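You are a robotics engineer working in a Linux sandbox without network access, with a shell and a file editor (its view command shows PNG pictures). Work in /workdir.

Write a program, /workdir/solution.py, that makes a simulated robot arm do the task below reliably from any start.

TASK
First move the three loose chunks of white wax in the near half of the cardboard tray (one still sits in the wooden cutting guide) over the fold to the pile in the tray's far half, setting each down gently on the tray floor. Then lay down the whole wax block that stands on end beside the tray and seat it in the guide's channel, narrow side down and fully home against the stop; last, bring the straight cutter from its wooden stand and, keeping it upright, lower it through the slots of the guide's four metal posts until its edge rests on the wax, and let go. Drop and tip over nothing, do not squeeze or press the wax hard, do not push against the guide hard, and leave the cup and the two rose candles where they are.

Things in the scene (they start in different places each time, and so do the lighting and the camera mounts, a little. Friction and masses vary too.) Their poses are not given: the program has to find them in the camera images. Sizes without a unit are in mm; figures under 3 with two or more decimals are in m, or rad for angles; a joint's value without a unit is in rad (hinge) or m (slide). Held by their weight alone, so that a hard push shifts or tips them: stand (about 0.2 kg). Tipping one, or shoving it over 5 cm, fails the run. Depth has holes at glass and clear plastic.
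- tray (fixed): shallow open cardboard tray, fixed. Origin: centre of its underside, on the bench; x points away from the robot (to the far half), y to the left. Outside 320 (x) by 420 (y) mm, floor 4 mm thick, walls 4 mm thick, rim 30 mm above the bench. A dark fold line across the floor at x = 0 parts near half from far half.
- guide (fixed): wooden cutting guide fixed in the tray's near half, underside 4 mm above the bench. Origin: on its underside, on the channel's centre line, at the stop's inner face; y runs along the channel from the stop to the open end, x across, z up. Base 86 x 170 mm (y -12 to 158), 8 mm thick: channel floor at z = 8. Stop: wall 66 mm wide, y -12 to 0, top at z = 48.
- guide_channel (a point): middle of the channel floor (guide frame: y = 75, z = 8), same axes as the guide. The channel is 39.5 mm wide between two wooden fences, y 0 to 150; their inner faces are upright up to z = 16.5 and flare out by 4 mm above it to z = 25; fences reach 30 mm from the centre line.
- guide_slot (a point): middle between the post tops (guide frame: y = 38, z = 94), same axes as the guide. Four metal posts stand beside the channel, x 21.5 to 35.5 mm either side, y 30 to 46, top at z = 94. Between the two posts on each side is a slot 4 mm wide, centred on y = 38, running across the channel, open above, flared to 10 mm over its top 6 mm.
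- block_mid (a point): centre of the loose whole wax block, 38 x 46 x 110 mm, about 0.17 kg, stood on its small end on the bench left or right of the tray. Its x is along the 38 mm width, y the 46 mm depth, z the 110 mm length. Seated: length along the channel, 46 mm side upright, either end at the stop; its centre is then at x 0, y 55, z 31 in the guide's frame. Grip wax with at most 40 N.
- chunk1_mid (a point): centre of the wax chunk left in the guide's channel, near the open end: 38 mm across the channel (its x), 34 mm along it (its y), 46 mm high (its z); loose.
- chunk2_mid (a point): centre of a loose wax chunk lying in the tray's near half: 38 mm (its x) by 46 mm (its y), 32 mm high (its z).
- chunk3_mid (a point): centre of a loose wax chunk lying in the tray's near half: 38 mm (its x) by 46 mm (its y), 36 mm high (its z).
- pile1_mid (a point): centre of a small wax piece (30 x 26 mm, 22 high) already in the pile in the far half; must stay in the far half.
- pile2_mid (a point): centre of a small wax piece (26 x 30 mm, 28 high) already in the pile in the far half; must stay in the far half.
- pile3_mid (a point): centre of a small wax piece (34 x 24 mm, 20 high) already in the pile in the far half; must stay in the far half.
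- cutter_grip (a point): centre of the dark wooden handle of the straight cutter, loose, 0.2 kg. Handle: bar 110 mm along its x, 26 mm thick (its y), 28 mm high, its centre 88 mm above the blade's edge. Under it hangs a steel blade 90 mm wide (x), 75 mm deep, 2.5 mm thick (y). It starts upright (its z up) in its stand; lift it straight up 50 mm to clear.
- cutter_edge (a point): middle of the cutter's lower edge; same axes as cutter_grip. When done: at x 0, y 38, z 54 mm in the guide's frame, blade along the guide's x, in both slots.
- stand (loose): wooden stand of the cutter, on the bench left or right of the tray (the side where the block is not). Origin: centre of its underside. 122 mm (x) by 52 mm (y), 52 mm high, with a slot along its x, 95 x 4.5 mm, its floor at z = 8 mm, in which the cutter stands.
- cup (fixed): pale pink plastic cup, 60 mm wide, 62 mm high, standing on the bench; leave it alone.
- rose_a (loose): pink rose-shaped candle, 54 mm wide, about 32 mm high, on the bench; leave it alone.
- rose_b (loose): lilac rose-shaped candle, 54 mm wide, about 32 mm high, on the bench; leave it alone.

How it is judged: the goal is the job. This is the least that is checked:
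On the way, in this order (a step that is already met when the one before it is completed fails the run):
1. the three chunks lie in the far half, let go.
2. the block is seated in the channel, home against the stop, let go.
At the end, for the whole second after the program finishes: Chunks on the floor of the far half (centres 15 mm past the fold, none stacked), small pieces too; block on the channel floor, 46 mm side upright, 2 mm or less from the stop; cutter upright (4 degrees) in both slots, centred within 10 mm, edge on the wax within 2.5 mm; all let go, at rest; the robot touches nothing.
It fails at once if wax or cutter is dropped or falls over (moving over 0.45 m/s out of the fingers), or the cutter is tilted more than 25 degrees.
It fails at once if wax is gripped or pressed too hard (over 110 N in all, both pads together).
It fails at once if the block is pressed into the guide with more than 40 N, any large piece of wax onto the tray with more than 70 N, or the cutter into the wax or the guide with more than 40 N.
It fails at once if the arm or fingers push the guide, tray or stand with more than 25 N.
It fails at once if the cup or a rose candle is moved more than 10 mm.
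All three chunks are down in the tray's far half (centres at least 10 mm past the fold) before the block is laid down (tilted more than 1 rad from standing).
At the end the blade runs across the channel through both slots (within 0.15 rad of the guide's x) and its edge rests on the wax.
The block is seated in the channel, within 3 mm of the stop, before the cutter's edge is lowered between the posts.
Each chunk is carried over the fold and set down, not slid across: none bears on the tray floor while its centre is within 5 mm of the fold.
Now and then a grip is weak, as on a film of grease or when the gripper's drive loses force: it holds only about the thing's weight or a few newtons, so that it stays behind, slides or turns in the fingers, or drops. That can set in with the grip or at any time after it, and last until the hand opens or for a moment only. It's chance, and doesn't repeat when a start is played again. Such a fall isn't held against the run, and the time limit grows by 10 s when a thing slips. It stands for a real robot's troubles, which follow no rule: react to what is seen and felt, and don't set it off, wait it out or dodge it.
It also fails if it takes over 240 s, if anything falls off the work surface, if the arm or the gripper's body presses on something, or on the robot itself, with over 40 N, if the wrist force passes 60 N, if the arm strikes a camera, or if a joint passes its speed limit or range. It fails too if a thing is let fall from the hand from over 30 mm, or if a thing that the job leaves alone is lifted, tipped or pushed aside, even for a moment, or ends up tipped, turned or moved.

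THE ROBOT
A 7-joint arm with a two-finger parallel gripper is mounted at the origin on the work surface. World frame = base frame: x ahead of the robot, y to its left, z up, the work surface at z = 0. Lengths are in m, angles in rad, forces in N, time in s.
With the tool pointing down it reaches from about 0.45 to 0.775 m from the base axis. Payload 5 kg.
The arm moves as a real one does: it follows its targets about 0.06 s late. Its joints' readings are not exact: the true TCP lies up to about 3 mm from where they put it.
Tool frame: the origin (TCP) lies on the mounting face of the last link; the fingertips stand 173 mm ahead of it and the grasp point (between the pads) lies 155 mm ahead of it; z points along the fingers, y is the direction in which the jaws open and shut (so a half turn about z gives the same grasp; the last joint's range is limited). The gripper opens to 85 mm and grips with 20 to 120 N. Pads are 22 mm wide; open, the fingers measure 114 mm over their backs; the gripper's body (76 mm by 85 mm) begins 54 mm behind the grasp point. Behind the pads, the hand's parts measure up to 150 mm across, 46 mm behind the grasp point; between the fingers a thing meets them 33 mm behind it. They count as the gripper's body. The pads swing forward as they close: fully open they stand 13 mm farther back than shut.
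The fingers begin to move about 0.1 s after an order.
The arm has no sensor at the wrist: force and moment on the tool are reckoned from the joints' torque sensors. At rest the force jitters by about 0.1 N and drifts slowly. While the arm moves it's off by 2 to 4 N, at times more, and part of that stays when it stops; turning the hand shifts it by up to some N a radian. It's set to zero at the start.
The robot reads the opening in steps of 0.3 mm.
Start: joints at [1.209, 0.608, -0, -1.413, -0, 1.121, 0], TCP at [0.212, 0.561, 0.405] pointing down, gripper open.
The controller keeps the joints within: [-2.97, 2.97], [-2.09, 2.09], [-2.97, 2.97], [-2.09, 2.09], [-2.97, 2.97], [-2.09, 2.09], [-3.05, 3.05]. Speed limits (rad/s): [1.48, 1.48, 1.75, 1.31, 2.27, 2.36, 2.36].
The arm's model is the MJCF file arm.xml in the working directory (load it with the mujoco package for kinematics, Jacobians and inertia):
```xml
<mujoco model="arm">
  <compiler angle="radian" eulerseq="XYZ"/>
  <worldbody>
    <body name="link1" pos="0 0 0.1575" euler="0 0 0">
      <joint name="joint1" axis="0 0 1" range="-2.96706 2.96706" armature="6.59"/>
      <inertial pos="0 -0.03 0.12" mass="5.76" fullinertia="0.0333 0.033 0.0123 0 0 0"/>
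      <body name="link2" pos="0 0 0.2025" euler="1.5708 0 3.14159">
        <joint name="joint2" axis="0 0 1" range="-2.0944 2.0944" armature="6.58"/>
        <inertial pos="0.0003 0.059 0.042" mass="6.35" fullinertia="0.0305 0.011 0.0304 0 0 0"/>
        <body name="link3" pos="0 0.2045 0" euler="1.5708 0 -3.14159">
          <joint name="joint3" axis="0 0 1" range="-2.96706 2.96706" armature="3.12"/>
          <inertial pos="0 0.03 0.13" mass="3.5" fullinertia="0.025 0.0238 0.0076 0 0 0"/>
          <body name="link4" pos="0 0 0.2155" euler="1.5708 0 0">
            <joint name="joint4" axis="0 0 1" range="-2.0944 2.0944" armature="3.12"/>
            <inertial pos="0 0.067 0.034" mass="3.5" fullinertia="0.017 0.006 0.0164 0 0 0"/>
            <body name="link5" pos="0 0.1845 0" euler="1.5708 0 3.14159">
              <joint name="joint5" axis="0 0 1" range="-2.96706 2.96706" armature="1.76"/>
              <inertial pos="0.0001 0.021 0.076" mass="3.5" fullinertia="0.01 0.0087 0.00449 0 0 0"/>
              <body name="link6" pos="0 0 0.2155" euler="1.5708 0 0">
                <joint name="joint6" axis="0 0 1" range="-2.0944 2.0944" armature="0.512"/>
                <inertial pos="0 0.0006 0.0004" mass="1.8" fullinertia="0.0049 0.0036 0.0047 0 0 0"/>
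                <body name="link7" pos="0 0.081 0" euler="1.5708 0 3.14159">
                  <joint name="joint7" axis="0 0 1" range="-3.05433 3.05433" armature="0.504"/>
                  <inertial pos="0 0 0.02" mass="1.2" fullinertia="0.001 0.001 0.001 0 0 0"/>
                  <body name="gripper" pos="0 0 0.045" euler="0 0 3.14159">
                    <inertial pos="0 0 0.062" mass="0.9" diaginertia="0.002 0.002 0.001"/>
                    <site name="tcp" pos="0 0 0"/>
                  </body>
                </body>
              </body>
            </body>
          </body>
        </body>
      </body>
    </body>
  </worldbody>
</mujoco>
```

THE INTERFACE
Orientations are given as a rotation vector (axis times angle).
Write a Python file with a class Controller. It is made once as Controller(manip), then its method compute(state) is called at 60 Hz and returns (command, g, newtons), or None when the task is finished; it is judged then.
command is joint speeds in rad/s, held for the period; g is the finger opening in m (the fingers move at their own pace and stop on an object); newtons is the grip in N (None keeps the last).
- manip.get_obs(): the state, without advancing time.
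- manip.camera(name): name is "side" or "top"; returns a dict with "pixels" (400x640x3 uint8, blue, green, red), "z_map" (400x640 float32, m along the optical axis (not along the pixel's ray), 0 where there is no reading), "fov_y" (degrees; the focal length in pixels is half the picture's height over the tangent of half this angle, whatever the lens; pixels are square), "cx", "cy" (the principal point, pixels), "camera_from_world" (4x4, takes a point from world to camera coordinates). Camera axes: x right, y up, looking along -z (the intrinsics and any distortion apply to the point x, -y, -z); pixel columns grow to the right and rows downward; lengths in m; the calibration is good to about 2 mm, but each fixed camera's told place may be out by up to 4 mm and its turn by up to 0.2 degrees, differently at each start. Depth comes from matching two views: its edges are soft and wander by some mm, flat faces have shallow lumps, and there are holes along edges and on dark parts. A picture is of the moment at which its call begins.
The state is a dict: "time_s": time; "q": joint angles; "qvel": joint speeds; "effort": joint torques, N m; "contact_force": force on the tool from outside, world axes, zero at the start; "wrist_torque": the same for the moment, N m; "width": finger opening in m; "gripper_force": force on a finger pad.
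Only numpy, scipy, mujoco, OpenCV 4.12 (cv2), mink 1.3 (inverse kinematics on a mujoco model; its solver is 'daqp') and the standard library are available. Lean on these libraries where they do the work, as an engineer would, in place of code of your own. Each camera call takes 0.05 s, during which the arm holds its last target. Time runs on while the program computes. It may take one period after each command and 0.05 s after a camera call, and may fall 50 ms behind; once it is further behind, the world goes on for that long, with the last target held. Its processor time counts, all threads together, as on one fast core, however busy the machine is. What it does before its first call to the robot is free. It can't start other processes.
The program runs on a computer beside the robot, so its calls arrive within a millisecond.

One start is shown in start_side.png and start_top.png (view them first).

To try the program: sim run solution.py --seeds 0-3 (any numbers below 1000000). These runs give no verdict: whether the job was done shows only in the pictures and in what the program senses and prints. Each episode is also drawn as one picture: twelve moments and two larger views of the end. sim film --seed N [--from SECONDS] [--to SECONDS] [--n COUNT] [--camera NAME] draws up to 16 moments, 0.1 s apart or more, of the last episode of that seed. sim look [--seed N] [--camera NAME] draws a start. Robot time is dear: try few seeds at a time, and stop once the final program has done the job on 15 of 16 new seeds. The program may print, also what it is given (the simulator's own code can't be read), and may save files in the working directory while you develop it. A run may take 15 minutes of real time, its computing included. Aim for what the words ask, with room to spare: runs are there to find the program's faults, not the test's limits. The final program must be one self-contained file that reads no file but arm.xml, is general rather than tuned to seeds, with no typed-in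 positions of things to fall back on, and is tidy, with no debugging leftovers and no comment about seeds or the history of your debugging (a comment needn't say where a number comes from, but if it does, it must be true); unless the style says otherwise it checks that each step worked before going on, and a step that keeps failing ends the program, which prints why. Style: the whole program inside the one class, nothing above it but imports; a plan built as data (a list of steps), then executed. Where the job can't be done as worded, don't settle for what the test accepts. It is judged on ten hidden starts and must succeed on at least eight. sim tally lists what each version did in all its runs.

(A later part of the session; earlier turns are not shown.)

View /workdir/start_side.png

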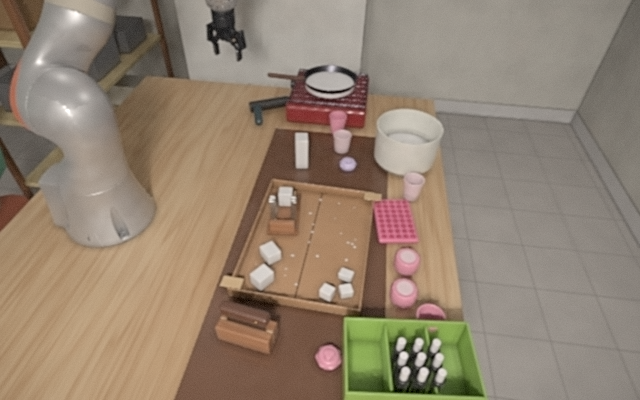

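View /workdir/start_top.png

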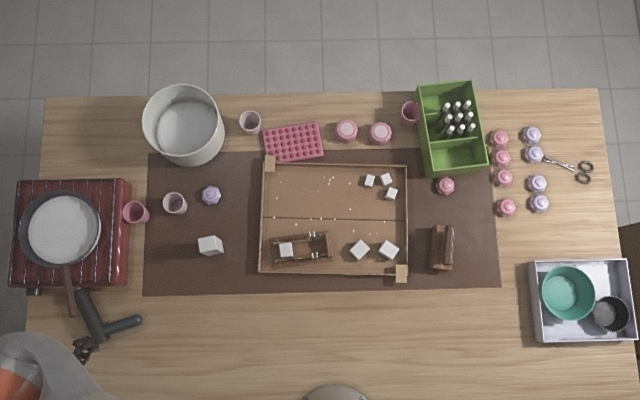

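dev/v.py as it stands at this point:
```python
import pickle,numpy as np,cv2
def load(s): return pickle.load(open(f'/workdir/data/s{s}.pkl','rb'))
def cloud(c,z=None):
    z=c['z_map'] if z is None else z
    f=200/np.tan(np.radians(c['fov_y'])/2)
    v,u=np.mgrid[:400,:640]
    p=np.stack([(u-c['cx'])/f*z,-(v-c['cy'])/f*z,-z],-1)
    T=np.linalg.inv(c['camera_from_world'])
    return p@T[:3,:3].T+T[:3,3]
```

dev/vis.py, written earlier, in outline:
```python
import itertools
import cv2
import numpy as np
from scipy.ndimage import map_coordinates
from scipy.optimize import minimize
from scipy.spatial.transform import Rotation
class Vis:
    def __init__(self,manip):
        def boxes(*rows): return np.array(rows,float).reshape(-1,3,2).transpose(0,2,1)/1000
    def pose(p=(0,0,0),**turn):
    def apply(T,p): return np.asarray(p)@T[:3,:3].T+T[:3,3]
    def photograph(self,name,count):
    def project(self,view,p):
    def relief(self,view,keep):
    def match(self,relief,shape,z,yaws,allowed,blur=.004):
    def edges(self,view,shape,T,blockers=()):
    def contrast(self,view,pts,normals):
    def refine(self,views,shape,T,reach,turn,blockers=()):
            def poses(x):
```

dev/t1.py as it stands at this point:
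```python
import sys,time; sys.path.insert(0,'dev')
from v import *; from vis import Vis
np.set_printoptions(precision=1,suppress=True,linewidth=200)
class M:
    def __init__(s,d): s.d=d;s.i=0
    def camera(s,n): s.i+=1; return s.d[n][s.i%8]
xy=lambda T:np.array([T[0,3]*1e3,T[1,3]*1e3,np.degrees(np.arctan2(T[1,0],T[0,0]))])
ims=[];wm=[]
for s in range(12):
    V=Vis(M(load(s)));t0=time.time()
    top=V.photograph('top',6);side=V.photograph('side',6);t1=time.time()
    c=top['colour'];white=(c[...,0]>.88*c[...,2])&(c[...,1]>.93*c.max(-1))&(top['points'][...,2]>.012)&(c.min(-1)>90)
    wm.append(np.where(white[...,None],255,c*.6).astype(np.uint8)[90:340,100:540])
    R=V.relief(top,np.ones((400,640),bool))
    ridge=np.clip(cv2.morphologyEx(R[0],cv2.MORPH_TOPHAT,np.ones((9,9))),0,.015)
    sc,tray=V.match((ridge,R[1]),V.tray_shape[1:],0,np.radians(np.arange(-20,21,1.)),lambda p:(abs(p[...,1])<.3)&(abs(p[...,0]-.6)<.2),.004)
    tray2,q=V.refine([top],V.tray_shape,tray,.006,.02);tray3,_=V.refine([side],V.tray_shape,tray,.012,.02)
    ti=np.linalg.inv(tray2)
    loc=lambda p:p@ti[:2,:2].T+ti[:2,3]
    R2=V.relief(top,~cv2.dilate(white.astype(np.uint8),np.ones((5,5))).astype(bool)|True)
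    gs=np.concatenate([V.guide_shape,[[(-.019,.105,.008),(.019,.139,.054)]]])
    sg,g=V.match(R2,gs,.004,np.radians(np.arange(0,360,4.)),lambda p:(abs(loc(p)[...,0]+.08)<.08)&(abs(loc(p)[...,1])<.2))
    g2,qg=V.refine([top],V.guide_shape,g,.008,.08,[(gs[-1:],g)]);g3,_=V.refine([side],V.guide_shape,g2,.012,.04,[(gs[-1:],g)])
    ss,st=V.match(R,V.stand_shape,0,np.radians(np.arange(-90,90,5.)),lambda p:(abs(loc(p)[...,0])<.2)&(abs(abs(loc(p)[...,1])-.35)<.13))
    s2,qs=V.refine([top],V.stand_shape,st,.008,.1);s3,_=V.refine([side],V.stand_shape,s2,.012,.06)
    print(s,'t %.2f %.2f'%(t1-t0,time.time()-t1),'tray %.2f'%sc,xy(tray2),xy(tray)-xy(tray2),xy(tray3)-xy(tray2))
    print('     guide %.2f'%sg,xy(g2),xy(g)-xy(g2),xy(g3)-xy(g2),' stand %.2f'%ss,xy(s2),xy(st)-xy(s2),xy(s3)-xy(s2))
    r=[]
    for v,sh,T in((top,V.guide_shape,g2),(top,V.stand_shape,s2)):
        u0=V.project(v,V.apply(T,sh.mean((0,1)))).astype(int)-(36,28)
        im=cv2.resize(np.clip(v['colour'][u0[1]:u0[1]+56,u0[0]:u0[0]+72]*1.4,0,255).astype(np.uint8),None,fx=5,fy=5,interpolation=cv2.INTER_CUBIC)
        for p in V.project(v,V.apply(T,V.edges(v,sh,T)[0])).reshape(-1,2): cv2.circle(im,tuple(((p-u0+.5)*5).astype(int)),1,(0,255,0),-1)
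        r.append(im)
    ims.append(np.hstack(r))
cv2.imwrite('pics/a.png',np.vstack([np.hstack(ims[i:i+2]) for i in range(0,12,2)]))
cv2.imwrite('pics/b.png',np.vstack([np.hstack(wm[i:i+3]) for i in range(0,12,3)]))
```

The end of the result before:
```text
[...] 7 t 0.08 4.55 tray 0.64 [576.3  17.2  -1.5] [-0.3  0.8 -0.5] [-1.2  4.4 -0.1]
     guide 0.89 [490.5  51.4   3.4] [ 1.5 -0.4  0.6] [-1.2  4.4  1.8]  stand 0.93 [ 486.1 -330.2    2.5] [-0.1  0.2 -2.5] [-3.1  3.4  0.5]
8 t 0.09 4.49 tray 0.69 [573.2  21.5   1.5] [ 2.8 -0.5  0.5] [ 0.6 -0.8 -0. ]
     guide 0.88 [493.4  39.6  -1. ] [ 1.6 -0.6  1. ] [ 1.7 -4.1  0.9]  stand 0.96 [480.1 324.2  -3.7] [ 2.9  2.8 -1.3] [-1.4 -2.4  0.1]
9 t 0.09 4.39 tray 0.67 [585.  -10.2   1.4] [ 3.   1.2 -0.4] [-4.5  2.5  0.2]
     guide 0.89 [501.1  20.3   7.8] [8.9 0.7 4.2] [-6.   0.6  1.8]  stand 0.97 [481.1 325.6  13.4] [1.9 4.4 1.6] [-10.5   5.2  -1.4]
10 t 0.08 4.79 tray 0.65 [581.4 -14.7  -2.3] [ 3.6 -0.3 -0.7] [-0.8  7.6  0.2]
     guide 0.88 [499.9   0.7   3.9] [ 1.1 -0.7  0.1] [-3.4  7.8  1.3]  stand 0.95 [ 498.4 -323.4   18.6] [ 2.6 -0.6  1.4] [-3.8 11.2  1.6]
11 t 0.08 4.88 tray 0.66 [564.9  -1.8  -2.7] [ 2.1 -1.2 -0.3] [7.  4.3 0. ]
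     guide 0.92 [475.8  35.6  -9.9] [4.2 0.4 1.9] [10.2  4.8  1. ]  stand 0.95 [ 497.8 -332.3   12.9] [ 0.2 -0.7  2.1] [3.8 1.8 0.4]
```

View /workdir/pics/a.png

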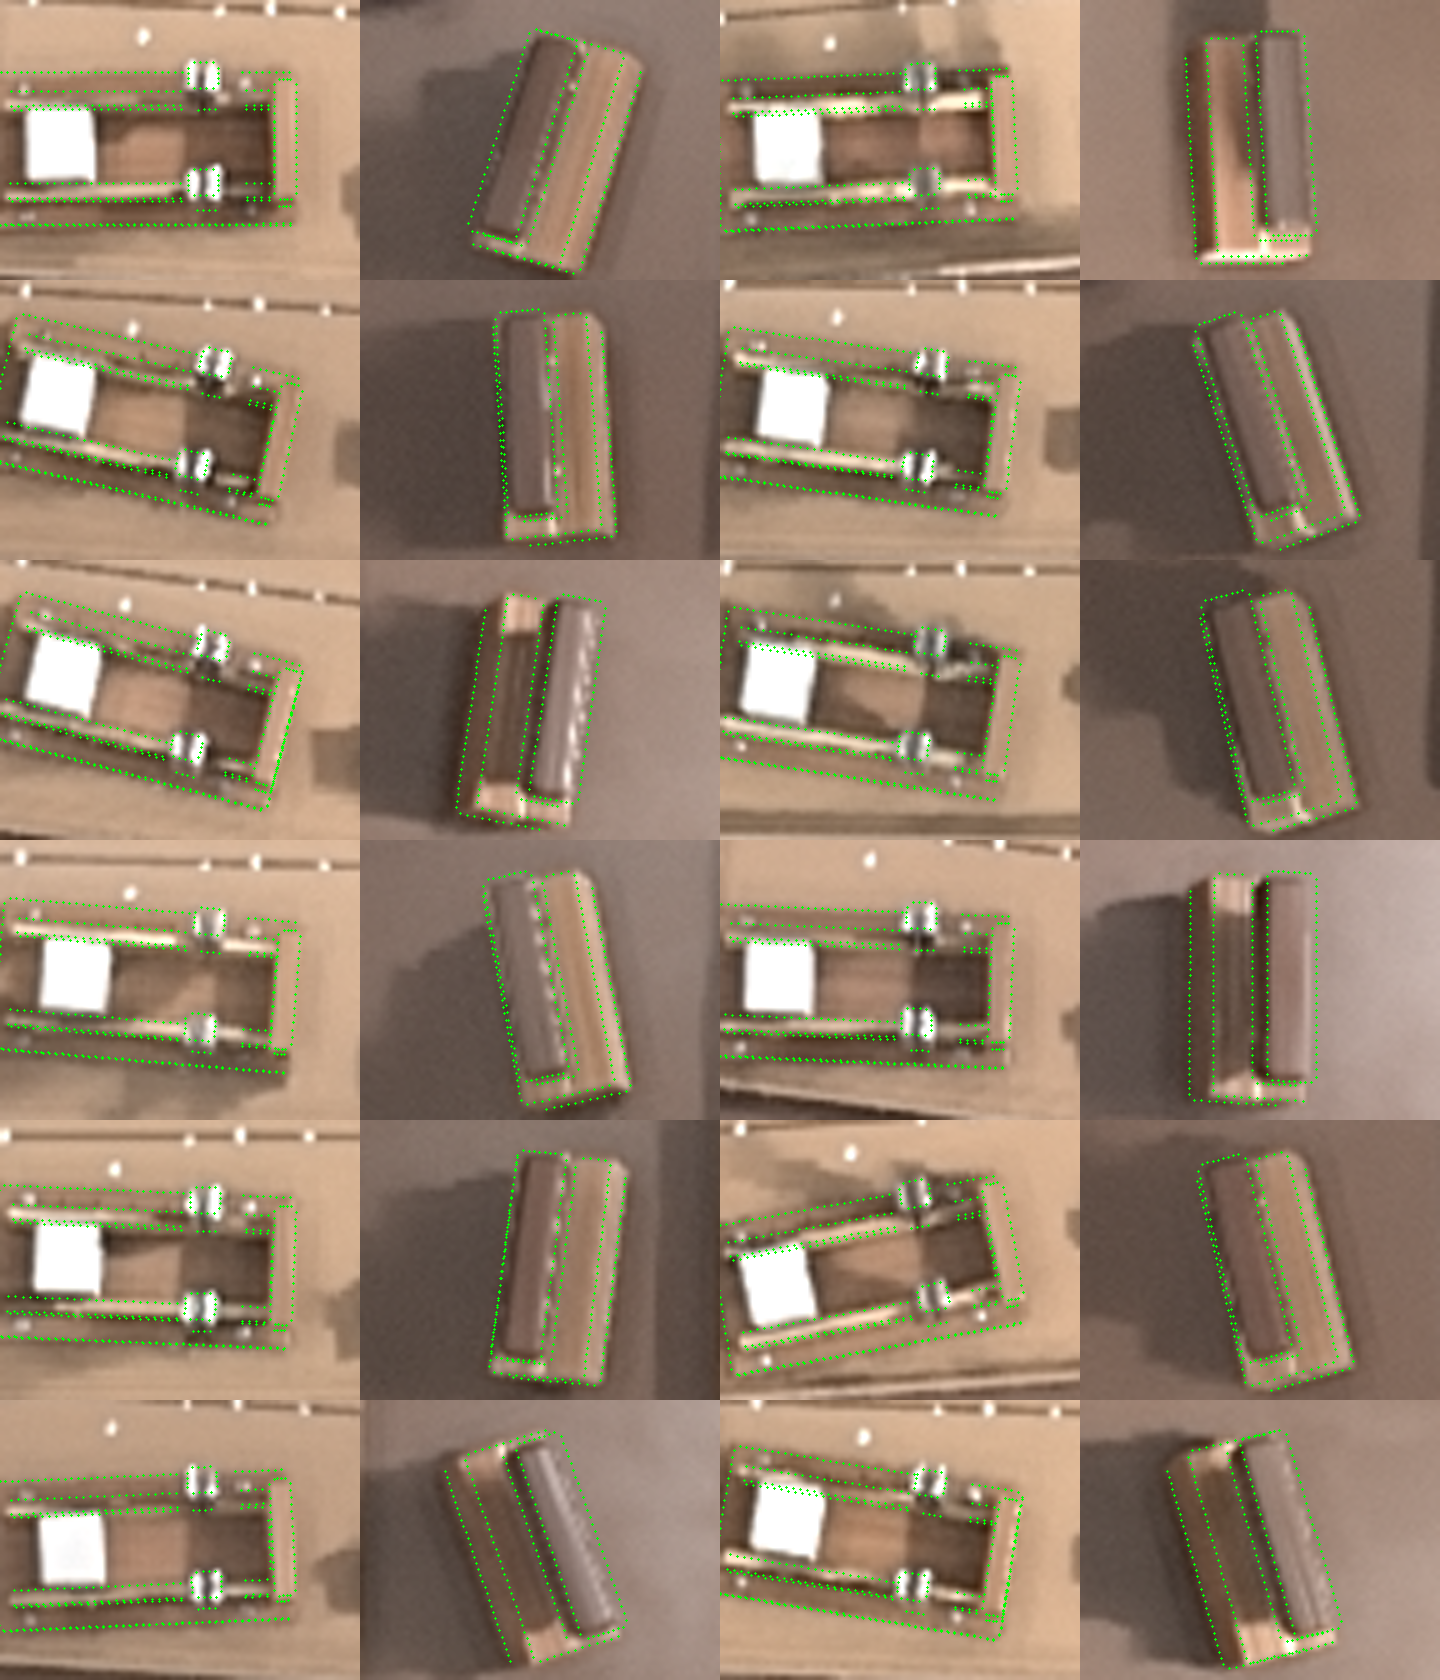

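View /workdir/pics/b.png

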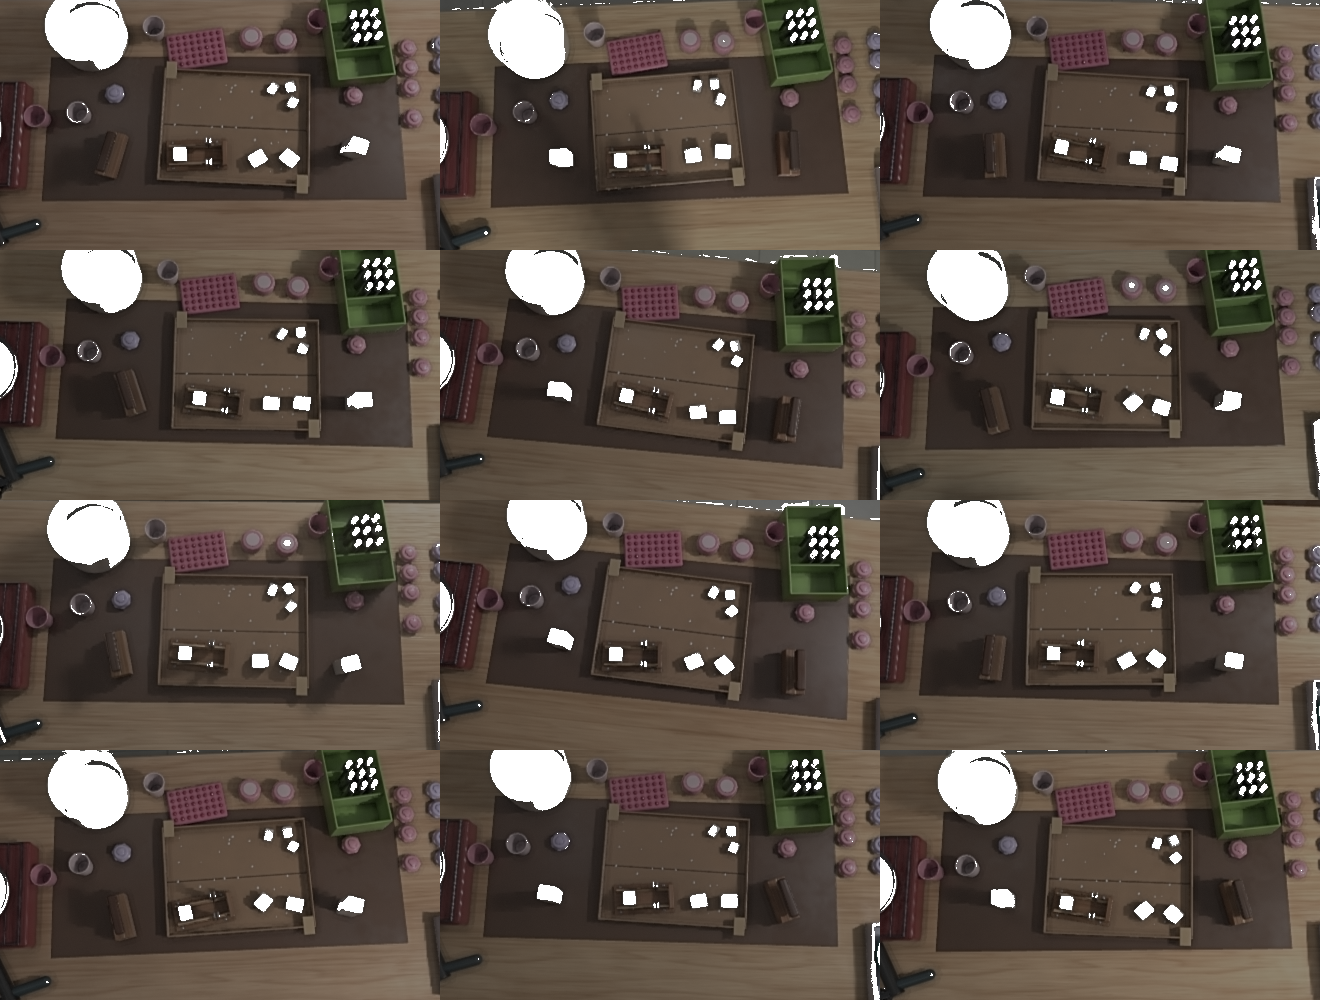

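```bash
cd /workdir; cat > dev/t2.py <<'E'
import sys,time; sys.path.insert(0,'dev')
from v import *; from vis import Vis
np.set_printoptions(precision=1,suppress=True,linewidth=220)
class M:
    def __init__(s,d): s.d=d;s.i=0
    def camera(s,n): s.i+=1; return s.d[n][s.i%8]
xy=lambda T:np.array([T[0,3]*1e3,T[1,3]*1e3,np.degrees(np.arctan2(T[1,0],T[0,0]))])
G0=[(501.7,25.4,-.2),(486.7,46,.1),(495,21.4,-12.1),(480.3,3.4,-6.8),(495,21.6,-10.2),(489.3,37.4,-9.5),(497.8,16.1,-4.1),(490.5,51.4,3.4),(493.4,39.6,-1),(504.1,20.3,7.8),(499.9,.7,3.9),(475.8,35.6,-9.9)]
box=lambda d:np.array([[-np.array(d)/2,np.array(d)/2]])/1000
def sharp(V,v,g,ys,blk):
    x=np.arange(-.048,.0481,.001);P=np.stack(np.meshgrid(x,ys,[.016],indexing='ij'),-1)[:,:,0]
    A=np.radians(np.arange(-4,4.01,.1));S=[]
    for a in A:
        T=g@V.pose((0,.075,0),z=a)@V.pose((0,-.075,0))
        w=V.apply(T,P)
        im=cv2.remap(v['smooth'],V.project(v,w).astype(np.float32),None,cv2.INTER_CUBIC)
        d=np.log(im[2:]+10)-np.log(im[:-2]+10)
        ok=np.ones(P.shape[:2],bool)
        for sh,B in blk:
            Bi=np.linalg.inv(B);p=V.apply(Bi,V.apply(g,P))[:,:,None];dd=V.apply(Bi,v['eye'])-p
            t0,t1=(sh[:,0]-.004-p)/dd,(sh[:,1]+.004-p)/dd
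            ok&=~(np.maximum(np.minimum(t0,t1).max(-1),0)<np.maximum(t0,t1).min(-1)).any(-1)
        S.append((((d*ok[1:-1,:,None]).sum(1))**2).sum())
    return np.degrees(A[np.argmax(S)])
for s in range(12):
    V=Vis(M(load(s)))
    top=V.photograph('top',6);side=V.photograph('side',6)
    c=top['colour'];white=(c[...,0]>.88*c[...,2])&(c[...,1]>.93*c.max(-1))&(top['points'][...,2]>.012)&(c.min(-1)>90)
    n,lab,st,_=cv2.connectedComponentsWithStats(cv2.morphologyEx(white.astype(np.uint8),cv2.MORPH_OPEN,np.ones((5,5))))
    g=V.pose((G0[s][0]/1e3,G0[s][1]/1e3,.004),z=np.radians(G0[s][2]))
    print(s)
    for i in range(1,n):
        m=lab==i;p=top['points'][m&top['valid']]
        if len(p)<10:continue
        cen=np.median(p,0)
        if not(.4<cen[0]<.58 and abs(cen[1])<.45):continue
        h=np.percentile(p[:,2],80)
        hy=[((38,46,110),0)] if h>.08 else [((38,34,46),.012)] if h>.046 else [((38,46,32),.004),((38,46,36),.004)]
        for d,z in hy:
            zt=z+d[2]/1e3
            mm=m&(top['points'][...,2]>zt-.025);r=top['rays'][mm];q=top['eye']+r*((zt-top['eye'][2])/r[:,2:])
            (cx,cy),wh,a=cv2.minAreaRect((q[:,:2]*1e3).astype(np.float32))
            res=[V.refine([top],box(d),V.pose((cx/1e3,cy/1e3,z+d[2]/2e3),z=np.radians(a+k)),.005,.2) for k in(0,90)]
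            T,sc=max(res,key=lambda r:r[1]);T2,s2=V.refine([side],box(d),T,.012,.1)
            print('   ',d,'h %.0f'%(h*1e3),np.array(wh),xy(T),np.array([r[1] for r in res]),'side',xy(T2)-xy(T),'%.1f'%s2, 'in guide' if z>.01 else '',xy(np.linalg.inv(g)@T) if z>.01 else '')
            if z>.01: c1=(box(d),T);sh=T2[:3,3]-T[:3,3]
    g[:3,3]+=g[:3,0]*(np.linalg.inv(g)@c1[1])[0,3]
    S=V.pose(sh)
    print('    yaw',G0[s][2],sharp(V,top,g,np.arange(.004,.147,.002),[c1,(V.guide_shape[4:],g)]).round(1),sharp(V,side,S@g,np.arange(.004,.147,.002),[(c1[0],S@c1[1]),(V.guide_shape[[1,4,5]],S@g)]).round(1))
E
python dev/t2.py
```

```text
0
    (38, 46, 110) h 108 [48.2 35.8] [ 512.8 -333.5  159.8] [5.2 8.8] side [-4.3 -0.8  2.3] 6.7  
    (38, 34, 46) h 55 [35.9 35.6] [ 498.6  142.9 -177.2] [8.7 9. ] side [-3.7  0.7  2.7] 5.4 in guide [  -3.5  117.5 -177. ]
    (38, 46, 32) h 34 [38.7 46.4] [488.7 -71.8  30.4] [9.4 6.6] side [-5.5  1.3 -1.4] 5.9  
    (38, 46, 36) h 34 [38.5 46.2] [488.4 -71.5  30. ] [9.2 6.4] side [-4.1 -1.7 -2.3] 5.5  
    (38, 46, 32) h 41 [47.9 40. ] [ 488.7 -160.3  138.9] [6.4 9.3] side [-6.1  1.6 -1.9] 5.7  
    (38, 46, 36) h 41 [47.3 39.9] [ 488.3 -159.7  139.2] [6.3 9. ] side [-5.2 -0.7 -2.2] 5.6  
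    yaw -0.2 1.3 4.0
1
    (38, 46, 32) h 39 [42.4 40.3] [ 497.9 -129.1  172. ] [6.4 8.9] side [ 3.4 -6.3  2.6] 5.2  
    (38, 46, 36) h 39 [42.3 40.1] [ 497.6 -128.6  173.5] [6.4 8.7] side [ 4.4 -9.3  1.6] 5.0  
    (38, 46, 110) h 104 [45.  37.6] [ 493.7  322.4 -179.7] [4.8 7.6] side [  5.2 -10.5   1.4] 5.5  
    (38, 46, 32) h 35 [45.1 39.6] [ 490.2  -43.7 -173.8] [6.7 9.5] side [  5.  -11.    2.5] 5.7  
    (38, 46, 36) h 35 [45.  39.5] [ 489.9  -43.5 -174. ] [6.6 9.3] side [  6.  -14.    2.7] 5.9  
    (38, 34, 46) h 53 [33.3 39.1] [483.6 161.5 179.1] [7.2 7.8] side [   3.9   -9.5 -354. ] 4.8 in guide [ -2.9 115.5 179. ]
    yaw 0.1 0.5 1.1
2
    (38, 34, 46) h 57 [36.5 36.2] [519.4 139.6  -9. ] [8.3 8. ] side [-3.3  2.3 -2.3] 5.2 in guide [ -1.  120.6   3.1]
    (38, 46, 110) h 109 [49.9 36.6] [ 498.2 -322.1  166.3] [5.1 8.3] side [-1.3  2.7  1.9] 7.3  
    (38, 46, 32) h 33 [37.1 45.4] [494.6 -78.1  -2.5] [8.6 6.1] side [-3.5  2.5  4.6] 6.1  
    (38, 46, 36) h 33 [37.  45.3] [494.3 -77.6  -2.6] [8.3 5.9] side [-2.8  0.9  5.3] 5.7  
    (38, 46, 32) h 39 [48.4 39.4] [ 479.  -165.8  171.3] [6.4 9.1] side [-3.9  4.1  2.9] 6.2  
    (38, 46, 36) h 39 [48.3 38.8] [ 478.7 -165.1  171.7] [6.6 8.8] side [-2.8  1.9  2.4] 6.0  
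    yaw -12.1 1.8 1.1
3
    (38, 34, 46) h 54 [36.3 33.5] [491.4 115.1  -4.9] [8.6 8.5] side [ 2.9 -1.1  1.1] 5.3 in guide [ -2.2 112.2   1.9]
    (38, 46, 110) h 108 [42.7 35.3] [ 493.1 -326.6 -179.6] [5.1 8.3] side [0.7 2.5 1.6] 7.4  
    (38, 46, 32) h 34 [37.  45.2] [485.5 -88.2  -4. ] [9.1 6.4] side [-0.7  2.7  3.5] 5.7  
    (38, 46, 36) h 34 [36.8 45.1] [485.4 -87.7  -4.3] [8.8 6.3] side [0.2 0.  3.9] 5.3  
    (38, 46, 32) h 43 [47.9 36.9] [ 488.4 -175.   173. ] [6.4 9.1] side [-1.4  4.7  2.2] 5.9  
    (38, 46, 36) h 43 [47.8 36.8] [ 488.  -174.5  173. ] [6.5 8.8] side [-0.4  2.4  1.9] 5.7  
    yaw -6.8 1.3 -4.0
4
    (38, 46, 110) h 108 [51.2 38. ] [508.  324.  178.1] [4.8 7.5] side [  -3.3    1.7 -353.2] 7.4  
    (38, 34, 46) h 56 [36.7 36.4] [515.3 137.   -7.2] [8.4 8. ] side [-2.6  3.8  2.7] 5.0 in guide [ -0.4 117.2   3. ]
    (38, 46, 32) h 30 [36.8 45.4] [488.  -67.6  11.9] [8.8 6.3] side [ 0.1  2.5 -0.2] 6.4  
    (38, 46, 36) h 30 [33.8 45.1] [487.6 -67.4  11.9] [8.6 6.1] side [ 1.1 -0.1 -0.1] 6.2  
    (38, 46, 32) h 39 [36.6 45.9] [ 480.6 -152.4    4.8] [9.  6.5] side [-0.9  1.4  3.6] 6.4  
    (38, 46, 36) h 39 [36.5 45.8] [ 480.2 -151.8    6.2] [8.7 6.6] side [0.  0.  2.1] 6.2  
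    yaw -10.2 1.3 2.2
5
    (38, 34, 46) h 55 [33.1 41.9] [510.7 155.2 170.5] [8.1 8.7] side [-0.7  0.9  2.8] 5.4 in guide [  1.6 119.7 180. ]
    (38, 46, 110) h 109 [46.  40.5] [ 490.2 -315.   169.7] [5.3 8.5] side [ 1.2 -0.5  1. ] 6.9  
    (38, 46, 32) h 35 [37.5 46.1] [495.3 -56.2  42.8] [9.2 6.4] side [0.1 0.8 2.3] 5.4  
    (38, 46, 36) h 35 [36.2 47.4] [495.  -56.   43.5] [9.  6.4] side [ 1.  -1.9  2.9] 5.2  
    (38, 46, 32) h 38 [48.3 40.3] [ 480.5 -136.3  160.8] [6.4 8.9] side [-1.2  3.3  2.4] 6.1  
    (38, 46, 36) h 38 [46.5 40.2] [ 480.1 -135.7  160.9] [6.2 8.7] side [-0.1  1.   2.8] 5.9  
    yaw -9.5 0.4 2.0
6
    (38, 34, 46) h 56 [35.9 33.4] [504.3 126.4  -1.7] [8.4 8.1] side [ 3.4  3.6 -2.2] 4.6 in guide [ -1.4 110.5   2.4]
    (38, 46, 32) h 35 [36.3 44.9] [487.8 -84.    2.1] [8.8 6.2] side [2.5 5.6 1.2] 5.2  
    (38, 46, 36) h 35 [36.2 44.8] [487.6 -83.5   1.5] [8.6 6.1] side [3.6 1.  2.3] 4.9  
    (38, 46, 32) h 38 [45.8 39.9] [ 485.8 -165.   157.7] [6.1 8.8] side [ 0.9  7.9 -2.3] 5.1  
    (38, 46, 36) h 38 [45.5 39. ] [ 485.2 -164.4  157.6] [5.9 8.6] side [ 1.9  5.3 -1.4] 4.9  
    (38, 46, 110) h 108 [34.  49.9] [ 475.6 -318.3   14.9] [8.9 5.2] side [ 2.   4.7 -0.2] 6.4  
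    yaw -4.1 0.7 -0.3
7
    (38, 46, 110) h 109 [50.  35.5] [505.6 321.7 172.6] [4.9 7.9] side [-1.9  4.1 -2.9] 6.6  
    (38, 34, 46) h 57 [35.9 36. ] [480.5 167.2   5.9] [8.6 8.3] side [-1.8  5.  -0.9] 4.8 in guide [ -3.1 116.1   2.5]
    (38, 46, 32) h 32 [38.7 46.8] [487.5 -50.7  28.8] [9.3 6.6] side [-2.6  3.9 -1.7] 5.6  
    (38, 46, 36) h 32 [36.6 45.2] [487.1 -50.5  29.3] [9.2 6.5] side [-2.1  2.1 -2.4] 5.3  
    (38, 46, 32) h 37 [48.5 39.9] [ 485.3 -135.8  133.8] [5.6 9.2] side [-2.8  5.4 -1.8] 5.6  
    (38, 46, 36) h 37 [48.3 39.8] [ 485.  -135.2  133.3] [5.4 9.1] side [-2.1  2.5 -1.1] 5.5  
    yaw 3.4 1.1 4.0
8
    (38, 34, 46) h 57 [36.2 33. ] [494.7 153.8  91.5] [8.2 8.3] side [-1.2 -5.   0.7] 4.6 in guide [ -0.7 114.2  92.5]
    (38, 46, 32) h 40 [47.2 39.5] [ 490.1 -135.5  142.4] [6.5 9.3] side [-2.7  0.3 -1.7] 5.6  
    (38, 46, 36) h 40 [47.  39.4] [ 489.8 -135.1  142.6] [6.3 9.1] side [-1.9 -1.7 -1.6] 5.5  
    (38, 46, 32) h 35 [36.2 46.7] [483.4 -52.1  30.9] [9.7 6.9] side [-1.9 -0.1 -1.6] 5.4  
    (38, 46, 36) h 35 [34.8 46.3] [483.2 -51.9  31.5] [9.6 6.8] side [ 0.2 -6.4 -3.4] 5.0  
    (38, 46, 110) h 106 [45.7 37.6] [ 482.5 -333.4  169.7] [5.1 8.6] side [-0.7 -2.1  2.2] 6.9  
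    yaw -1 0.5 -4.0
9
    (38, 46, 32) h 34 [37.7 45.6] [506.7 -80.8  49.1] [9.3 6.7] side [-9.1  1.5  2. ] 5.1  
    (38, 46, 36) h 34 [36.5 45.1] [506.1 -80.3  49. ] [9.  5.7] side [-6.5 -2.5  1.5] 4.8  
    (38, 46, 32) h 40 [48.4 38.2] [ 496.9 -169.6  162.5] [6.3 8.9] side [-9.2  2.3  1.2] 5.8  
    (38, 46, 36) h 40 [48.3 38. ] [ 495.7 -168.8  164.8] [6.  8.6] side [-6.9 -0.3  0.5] 5.7  
    (38, 46, 110) h 107 [47.7 38.9] [ 479.8 -317.4  162.8] [5.4 8.7] side [-6.4 -0.5  3.1] 6.7  
    (38, 34, 46) h 54 [33.3 41.7] [ 484.2  141.1 -169.7] [8.5 9.6] side [-10.3   2.9  -1.6] 5.6 in guide [  -3.3  122.4 -177.5]
    yaw 7.8 2.2 0.5
10
    (38, 46, 110) h 110 [37.7 49.2] [493.5 332.7  -5.9] [7.6 4.6] side [-4.2 11.8 -0.1] 6.3  
    (38, 34, 46) h 55 [36.5 33.5] [491.9 112.7   4. ] [8.7 7.9] side [-4.5  9.9  2.4] 5.0 in guide [ -0.4 112.3   0.1]
    (38, 46, 32) h 34 [36.9 45.6] [489.4 -85.   11.2] [8.5 5.9] side [-3.   6.8  1.7] 5.9  
    (38, 46, 36) h 34 [36.8 45.5] [489.1 -84.7  11.3] [8.3 5.8] side [-2.3  6.2  0.7] 5.6  
    (38, 46, 32) h 37 [37. 46.] [ 491.7 -172.     1.5] [8.9 6.2] side [-4.   9.2  4.1] 5.6  
    (38, 46, 36) h 37 [36.9 45.7] [ 491.6 -171.4    1.5] [8.8 6.3] side [-3.4  7.1  3.8] 5.4  
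    yaw 3.9 0.0 -1.7
11
    (38, 46, 110) h 109 [51.7 38.1] [ 507.8  326.4 -179.1] [4.9 7.9] side [3.2 5.7 3. ] 7.5  
    (38, 34, 46) h 55 [33.9 36.6] [499.  149.5 170.6] [8.6 8.8] side [2.3 5.3 3.9] 5.4 in guide [   3.3  116.2 -179.5]
    (38, 46, 32) h 38 [39.7 44.4] [476.2 -70.4  41. ] [9.9 6.8] side [ 2.9  3.3 -2.9] 5.3  
    (38, 46, 36) h 38 [39.6 44.3] [476.  -70.2  41.6] [9.7 6.8] side [ 4.1  0.8 -3.3] 4.9  
    (38, 46, 32) h 43 [45.3 40.5] [ 465.7 -153.4  136.2] [6.8 9.8] side [ 2.6  5.3 -0.8] 5.6  
    (38, 46, 36) h 43 [45.2 40.4] [ 465.3 -152.9  136.4] [6.4 9.6] side [ 3.2  2.7 -3.3] 5.5  
    yaw -9.9 0.0 0.0
```

```bash
cd /workdir; cat >> dev/vis.py <<'E'
    SIG=0.8
    def faces(self,shape):
        out=[]
        for lo,hi in shape:
            for ax,(e,s) in itertools.product(range(3),((lo,-1),(hi,1))):
                b,c=(ax+1)%3,(ax+2)%3
                p=np.zeros((4,3));p[:,ax]=e[ax];p[:,b]=lo[b],hi[b],hi[b],lo[b];p[:,c]=lo[c],lo[c],hi[c],hi[c]
                out.append((p,np.eye(3)[ax]*s))
        return np.array([p for p,_ in out]),np.array([n for _,n in out])
    def fit(self,view,shape,T,motions,hide=(),steps=6,dbg=None,margin=4):
        """motions: rows (dx,dy,dz,rx,ry,rz) world, about centre"""
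        from scipy.special import ndtr
        quads,normals=self.faces(shape)
        eye=self.apply(np.linalg.inv(T),view['eye'])
        front=((eye-quads[:,0])*normals).sum(1)>0
        owner=np.repeat(np.arange(len(shape)),6)[front];quads=quads[front]
        uv=self.project(view,self.apply(T,quads))
        mask=np.zeros((400,640),np.uint8)
        for q in uv: cv2.fillConvexPoly(mask,np.round(q).astype(np.int32),1)
        mask=cv2.dilate(mask,cv2.getStructuringElement(cv2.MORPH_ELLIPSE,(2*margin+1,)*2))
        for sh,B in hide:
            for b in sh:
                h=cv2.convexHull(np.round(self.project(view,self.apply(B,self.faces([b])[0].reshape(-1,3)))).astype(np.int32))
                cv2.fillConvexPoly(mask,h,0);cv2.polylines(mask,[h],True,0,3)
        v,u=np.nonzero(mask);px=np.c_[u,v].astype(float)
        Y=view['colour'][v,u].astype(float)
        Y=view['smooth'][v,u].astype(float)
        nodes=np.array(list(itertools.product(*(np.linspace(a.min(),a.max(),int(np.ptp(a)/12)+2) for a in(u,v)))))
        bg=np.exp(-((px[:,None]-nodes)**2).sum(-1)/(2*6.**2));bg/=bg.sum(1,keepdims=True)
        mid=(shape[:,0].min(0)+shape[:,1].max(0))/2
        def moved(T,x):
            d=x@motions;c=self.apply(T,mid);P=np.eye(4);P[:3,:3]=Rotation.from_rotvec(d[3:]).as_matrix();P[:3,3]=c-P[:3,:3]@c+d[:3]
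            return P@T
        def basis(T):
            uv=self.project(view,self.apply(T,quads))
            t=np.roll(uv,-1,1)-uv;n=t[...,::-1]*(1,-1)/np.linalg.norm(t,axis=-1,keepdims=True)
            n*=np.sign(((uv.mean(1,keepdims=True)-uv)*n).sum(-1,keepdims=True))
            d=ndtr(((px@n.reshape(-1,2).T).reshape(len(px),-1,4)-(n*uv).sum(-1))/self.SIG)
            cov=np.maximum(d[...,0]+d[...,2]-1,0)*np.maximum(d[...,1]+d[...,3]-1,0)
            clear=np.ones(len(px))
            for k in range(len(shape))[::-1]:
                own=owner==k;a=np.minimum(cov[:,own].sum(1),1);cov[:,own]*=clear[:,None];clear=clear*(1-a)
            return np.c_[cov,bg*clear[:,None]]
        w=np.ones(len(px))
        for _ in range(steps):
            A=basis(T);Aw=A*w[:,None];N=Aw.T@A+.02*np.eye(A.shape[1])
            m=Y.mean(0);C=np.linalg.solve(N,Aw.T@(Y-m))+m;r=Y-A@C
            J=np.stack([(basis(moved(T,e*.1))-A)@C/.1 for e in np.eye(len(motions))],-1)
            J-=(A@np.linalg.solve(N,Aw.T@J.reshape(len(px),-1))).reshape(J.shape)
            H=np.einsum('pci,pcj,p->ij',J,J,w);x=np.linalg.solve(H+1e-3*np.eye(len(H)),np.einsum('pci,pc,p->i',J,r,w))
            T=moved(T,np.clip(x*1.3,-2,2))
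            e=(r**2).mean(1);w=1/(1+e/(4*np.median(e)+1))
            if abs(x).max()<.03:break
        if dbg is not None:
            im=view['smooth'].copy();im[v,u]=A@C;s=np.s_[v.min():v.max(),u.min():u.max()];dbg.append((view['smooth'][s],im[s]))
        return T,np.sqrt(e.mean())
E
cat > dev/t3.py <<'E'
exec(open('dev/t2.py').read().split('for s in range(12)')[0])
Vis.SIG=float(sys.argv[1])
MO=np.array([[.001,0,0,0,0,0],[0,.001,0,0,0,0],[0,0,0,0,0,.02]])
def boxes(*rows): return np.array(rows,float).reshape(-1,3,2).transpose(0,2,1)/1000
GS=boxes((-43,43,-12,158,0,8),(-19.75,19.75,0,150,7.9,8),(19.75,30,0,150,8,16.5),(-30,-19.75,0,150,8,16.5),(23.75,30,0,150,16.5,25),(-30,-23.75,0,150,16.5,25),(-33,33,-12,0,8,48),(21.5,35.5,30,46,25,94),(-35.5,-21.5,30,46,25,94))
D=[];dbg=[]
for s in range(12):
    V=Vis(M(load(s)))
    top=V.photograph('top',6);side=V.photograph('side',6)
    c=top['colour'];white=(c[...,0]>.88*c[...,2])&(c[...,1]>.93*c.max(-1))&(top['points'][...,2]>.012)&(c.min(-1)>90)
    n,lab,st,_=cv2.connectedComponentsWithStats(cv2.morphologyEx(white.astype(np.uint8),cv2.MORPH_OPEN,np.ones((5,5))))
    g=V.pose((G0[s][0]/1e3,G0[s][1]/1e3,.004),z=np.radians(G0[s][2]))
    print(s)
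    for i in range(1,n):
        m=lab==i;p=top['points'][m&top['valid']]
        if len(p)<10:continue
        cen=np.median(p,0)
        if not(.4<cen[0]<.58 and abs(cen[1])<.45):continue
        h=np.percentile(p[:,2],80)
        hy=[((38,46,110),0)] if h>.08 else [((38,34,46),.012)] if h>.046 else [((38,46,32),.004)] if h<.0365 else [((38,46,36),.004)]
        for d,z in hy:
            zt=z+d[2]/1e3
            mm=m&(top['points'][...,2]>zt-.025);r=top['rays'][mm];q=top['eye']+r*((zt-top['eye'][2])/r[:,2:])
            (cx,cy),wh,a=cv2.minAreaRect((q[:,:2]*1e3).astype(np.float32))
            t0=time.time()
            res=[V.fit(top,box(d),V.pose((cx/1e3,cy/1e3,z+d[2]/2e3),z=np.radians(a+k)),MO,steps=10) for k in(0,90)]
            T,sc=min(res,key=lambda r:r[1]);t1=time.time();T2,s2=V.fit(side,box(d),V.refine([side],box(d),T,.012,.01)[0],MO,steps=10)
            df=xy(T2)-xy(T);df[2]=(df[2]+90)%180-90
            print('   ',d,'%.2f'%(t1-t0),xy(T),np.array([r[1] for r in res]),'side',df,'%.1f'%s2)
            if z>.01: c1=(box(d),T)
            elif h<.08: sh=T2[:3,3]-T[:3,3];D.append(df[2])
    g[:3,3]+=g[:3,0]*(np.linalg.inv(g)@c1[1])[0,3]
    S=V.pose(sh);t0=time.time()
    g1,e1=V.fit(top,GS,g,MO,[c1],steps=12,dbg=dbg);t1=time.time();g2,e2=V.fit(side,GS,S@g,MO,[(c1[0],S@c1[1])],steps=12,dbg=dbg)
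    print('    GUIDE %.2f'%(t1-t0),xy(g1),'sharp %.1f'%(G0[s][2]+sharp(V,top,g,np.arange(.004,.147,.002),[c1,(V.guide_shape[4:],g)])),'side',xy(g2)-xy(g1)-xy(S),'chunk',xy(np.linalg.inv(g1)@c1[1]))
print(np.std(D))
f=lambda i:cv2.resize(np.clip(i,0,255).astype(np.uint8),(300,200),interpolation=cv2.INTER_CUBIC)
cv2.imwrite('pics/a.png',np.vstack([np.hstack([f(i) for p in dbg[k:k+2] for i in p]) for k in range(0,12,2)]))
E
OMP_NUM_THREADS=1 python dev/t3.py 0.85
```

View /workdir/pics/a.png

```text
0
    (38, 46, 110) 0.06 [ 512.9 -333.   160.1] [27.5  6.7] side [-4.6 -1.   0.9] 5.2
    (38, 34, 46) 0.04 [502.2 142.7  93. ] [14.5 14.9] side [-9.3  1.  -6.6] 14.9
    (38, 46, 32) 0.05 [488.1 -71.   30.1] [ 5.1 21.9] side [-5.4  0.4  0.9] 14.6
    (38, 46, 36) 0.05 [ 487.7 -159.2  139.6] [26.1  6.1] side [-4.1 -1.3 -0.8] 12.0
    GUIDE 0.39 [502.4  25.7   1.6] sharp 1.2 side [-0.3  0.9 -0.9] chunk [  3.  116.9  91.4]
1
    (38, 46, 36) 0.06 [ 498.5 -128.1  172.9] [17.3  7.3] side [  4.7 -11.3  -0.8] 8.7
    (38, 46, 110) 0.08 [ 493.9  322.2 -178.9] [20.7  6.2] side [ 4.3 -9.8 -1.2] 9.4
    (38, 46, 32) 0.06 [ 490.9  -43.2 -174.7] [21.2  6.2] side [  4.4 -11.5   0.6] 11.0
    (38, 34, 46) 0.05 [485.3 160.2 178.6] [15.9 14.1] side [  1.3 -10.2  -0.4] 10.0
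    GUIDE 0.41 [486.9  45.9   0.3] sharp 0.5 side [-1.6  0.8  0.6] chunk [ -1.  114.3 178.3]
2
    (38, 34, 46) 0.05 [518.3 140.5  -9.7] [11.4 11.7] side [-2.   0.2 -4.1] 15.5
    (38, 46, 110) 0.08 [ 498.  -322.6  166. ] [28.7  5.7] side [-0.9  2.8  0.7] 5.9
    (38, 46, 32) 0.05 [493.3 -77.3  -2.5] [ 6.6 20.6] side [-1.3  2.5  0.3] 6.4
    (38, 46, 36) 0.06 [ 477.8 -163.6  170.3] [23.1  7.7] side [-1.4  0.9  0. ] 11.4
    GUIDE 0.37 [493.6  19.5 -10. ] sharp -10.2 side [ 3.   4.3 -0.2] chunk [  3.3 123.5   0.3]
3
    (38, 34, 46) 0.05 [494.4 114.1  84.3] [16.9 14.9] side [-1.8  0.6 -7.3] 17.3
    (38, 46, 110) 0.07 [ 493.3 -327.4 -179.3] [25.4  6.2] side [0.5 3.5 1.3] 7.1
    (38, 46, 32) 0.06 [484.5 -86.8  -3.4] [ 7.5 21.4] side [ 1.5  1.6 -0.7] 9.8
    (38, 46, 36) 0.06 [ 487.  -173.3  172.5] [23.2  7.8] side [1.4 1.4 0. ] 11.6
    GUIDE 0.37 [481.4   3.7  -4.9] sharp -5.5 side [ 0.7 -4.4 -1.9] chunk [  3.4 111.1  89.2]
4
    (38, 46, 110) 0.07 [507.8 324.9 178.3] [25.1  6.4] side [-2.4  2.   0.7] 8.3
    (38, 34, 46) 0.05 [513.3 137.6  -9. ] [12.6 13.5] side [ 0.3  1.9 -5.1] 14.1
    (38, 46, 32) 0.05 [487.2 -67.2  12.2] [ 7.  21.3] side [ 0.7  2.2 -0.9] 12.4
    (38, 46, 36) 0.05 [ 479.4 -150.6    5.8] [ 8.  21.6] side [ 1.8 -0.9 -0.2] 13.3
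    GUIDE 0.42 [493.9  19.7  -8. ] sharp -8.9 side [ 2.3  2.6 -0.9] chunk [  2.7 119.5  -1. ]
5
    (38, 34, 46) 0.05 [511.5 153.3  81.2] [13.3 14.1] side [-1.2  0.6  3.8] 17.3
    (38, 46, 110) 0.07 [ 490.7 -315.1  168.7] [28.4  6.1] side [ 0.5 -0.   1.2] 6.6
    (38, 46, 32) 0.06 [494.3 -55.1  43. ] [ 6.  23.2] side [ 1.6 -0.5  1.1] 11.4
    (38, 46, 36) 0.06 [ 479.3 -135.2  162.4] [24.   8.6] side [ 1.6  0.3 -0.2] 8.4
    GUIDE 0.49 [491.3  35.7  -9.8] sharp -8.6 side [-3.1  0.1  0.1] chunk [ -0.1 119.2  91. ]
6
    (38, 34, 46) 0.05 [504.4 126.8  -4.3] [13.7 14.8] side [ 3.2  3.5 -1. ] 13.5
    (38, 46, 32) 0.05 [487.7 -83.6   1.1] [ 5.6 18.6] side [ 2.   4.7 -0.4] 8.9
    (38, 46, 36) 0.05 [ 484.8 -163.4  158.3] [19.9  6.2] side [ 2.2  4.1 -0.6] 6.9
    (38, 46, 110) 0.06 [ 476.1 -318.6   15. ] [ 5.9 28. ] side [ 0.8  5.7 -1.4] 6.5
    GUIDE 0.38 [495.6  16.6  -3.6] sharp -3.5 side [ 2.9  0.3 -0.7] chunk [  1.8 110.5  -0.6]
7
    (38, 46, 110) 0.07 [505.7 322.5 170.8] [23.1  6. ] side [-2.7  3.5 -1. ] 8.5
    (38, 34, 46) 0.05 [481.7 168.3   4.4] [11.1 11.7] side [-2.8  3.4 -1. ] 15.8
    (38, 46, 32) 0.05 [486.6 -50.   28.8] [ 6.4 21.2] side [-1.7  2.3  1.1] 14.9
    (38, 46, 36) 0.05 [ 484.5 -134.8  134.1] [26.2  7.4] side [-1.3  2.2 -0.2] 11.9
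    GUIDE 0.39 [489.8  49.7   5. ] sharp 4.5 side [ 0.3  3.1 -0.9] chunk [  2.3 118.8  -0.6]
8
    (38, 34, 46) 0.05 [494.5 153.3  -1.5] [16.3 17.2] side [-2.3 -3.9 -5. ] 13.4
    (38, 46, 36) 0.06 [ 489.2 -134.2  143.4] [24.6  6.4] side [-1.1 -3.  -0.8] 13.7
    (38, 46, 32) 0.05 [482.9 -51.3  31.1] [ 6.1 24.5] side [-1.1 -2.9  1.1] 17.2
    (38, 46, 110) 0.07 [ 482.5 -332.7  169.9] [28.1  6. ] side [-0.9 -2.5  0.7] 5.1
    GUIDE 0.38 [492.7  39.4  -0.4] sharp -0.5 side [ 1.1 -0.6 -0.8] chunk [  1.1 113.8  -1.2]
9
    (38, 46, 32) 0.05 [505.6 -79.4  48.4] [ 6.4 21.3] side [-6.8 -0.4  1.7] 7.5
    (38, 46, 36) 0.06 [ 495.7 -167.8  163.3] [24.9  8.3] side [-6.5 -1.5 -0. ] 7.8
    (38, 46, 110) 0.07 [ 479.7 -317.   162.7] [24.8  6.1] side [-6.4 -0.2  1.7] 7.8
    (38, 34, 46) 0.05 [ 484.   141.5 -170.6] [14.3 13.5] side [-9.8  2.   0.4] 16.2
    GUIDE 0.39 [503.9  21.5   8.6] sharp 10.0 side [-3.4  0.6  0.4] chunk [  -1.7  121.6 -179.2]
10
    (38, 46, 110) 0.05 [493.6 334.   -6.1] [ 4.9 21.5] side [-4.9 10.4  0.3] 6.7
    (38, 34, 46) 0.04 [490.9 112.7   3.4] [10.6 11.5] side [-4.6  9.9 -0.5] 12.8
    (38, 46, 32) 0.04 [488.5 -83.8  11. ] [ 5.8 20.2] side [-2.3  8.  -0.4] 7.9
    (38, 46, 36) 0.05 [ 491.  -170.5    1.4] [ 7.9 19.3] side [-1.5  5.7  1.4] 8.5
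    GUIDE 0.32 [498.2   1.2   4.6] sharp 4.0 side [-0.5 -1.1 -1.5] chunk [  1.6 111.7  -1.2]
11
    (38, 46, 110) 0.04 [508.  327.7 179.8] [22.1  6. ] side [ 2.6  5.  -0. ] 9.1
    (38, 34, 46) 0.03 [499.2 148.3  80.9] [13.2 14. ] side [ 1.3  4.2 -0.3] 14.9
    (38, 46, 36) 0.04 [475.3 -69.3  41.4] [ 6.4 25. ] side [ 5.9 -1.2  0.7] 13.6
    (38, 46, 36) 0.03 [ 464.4 -152.1  136.2] [25.   9.3] side [5.  2.7 1.6] 11.2
    GUIDE 0.33 [477.4  35.3  -9.8] sharp -9.9 side [ 1.3 -0.5 -0.1] chunk [  2.2 115.1  90.7]
0.81294334050465
```

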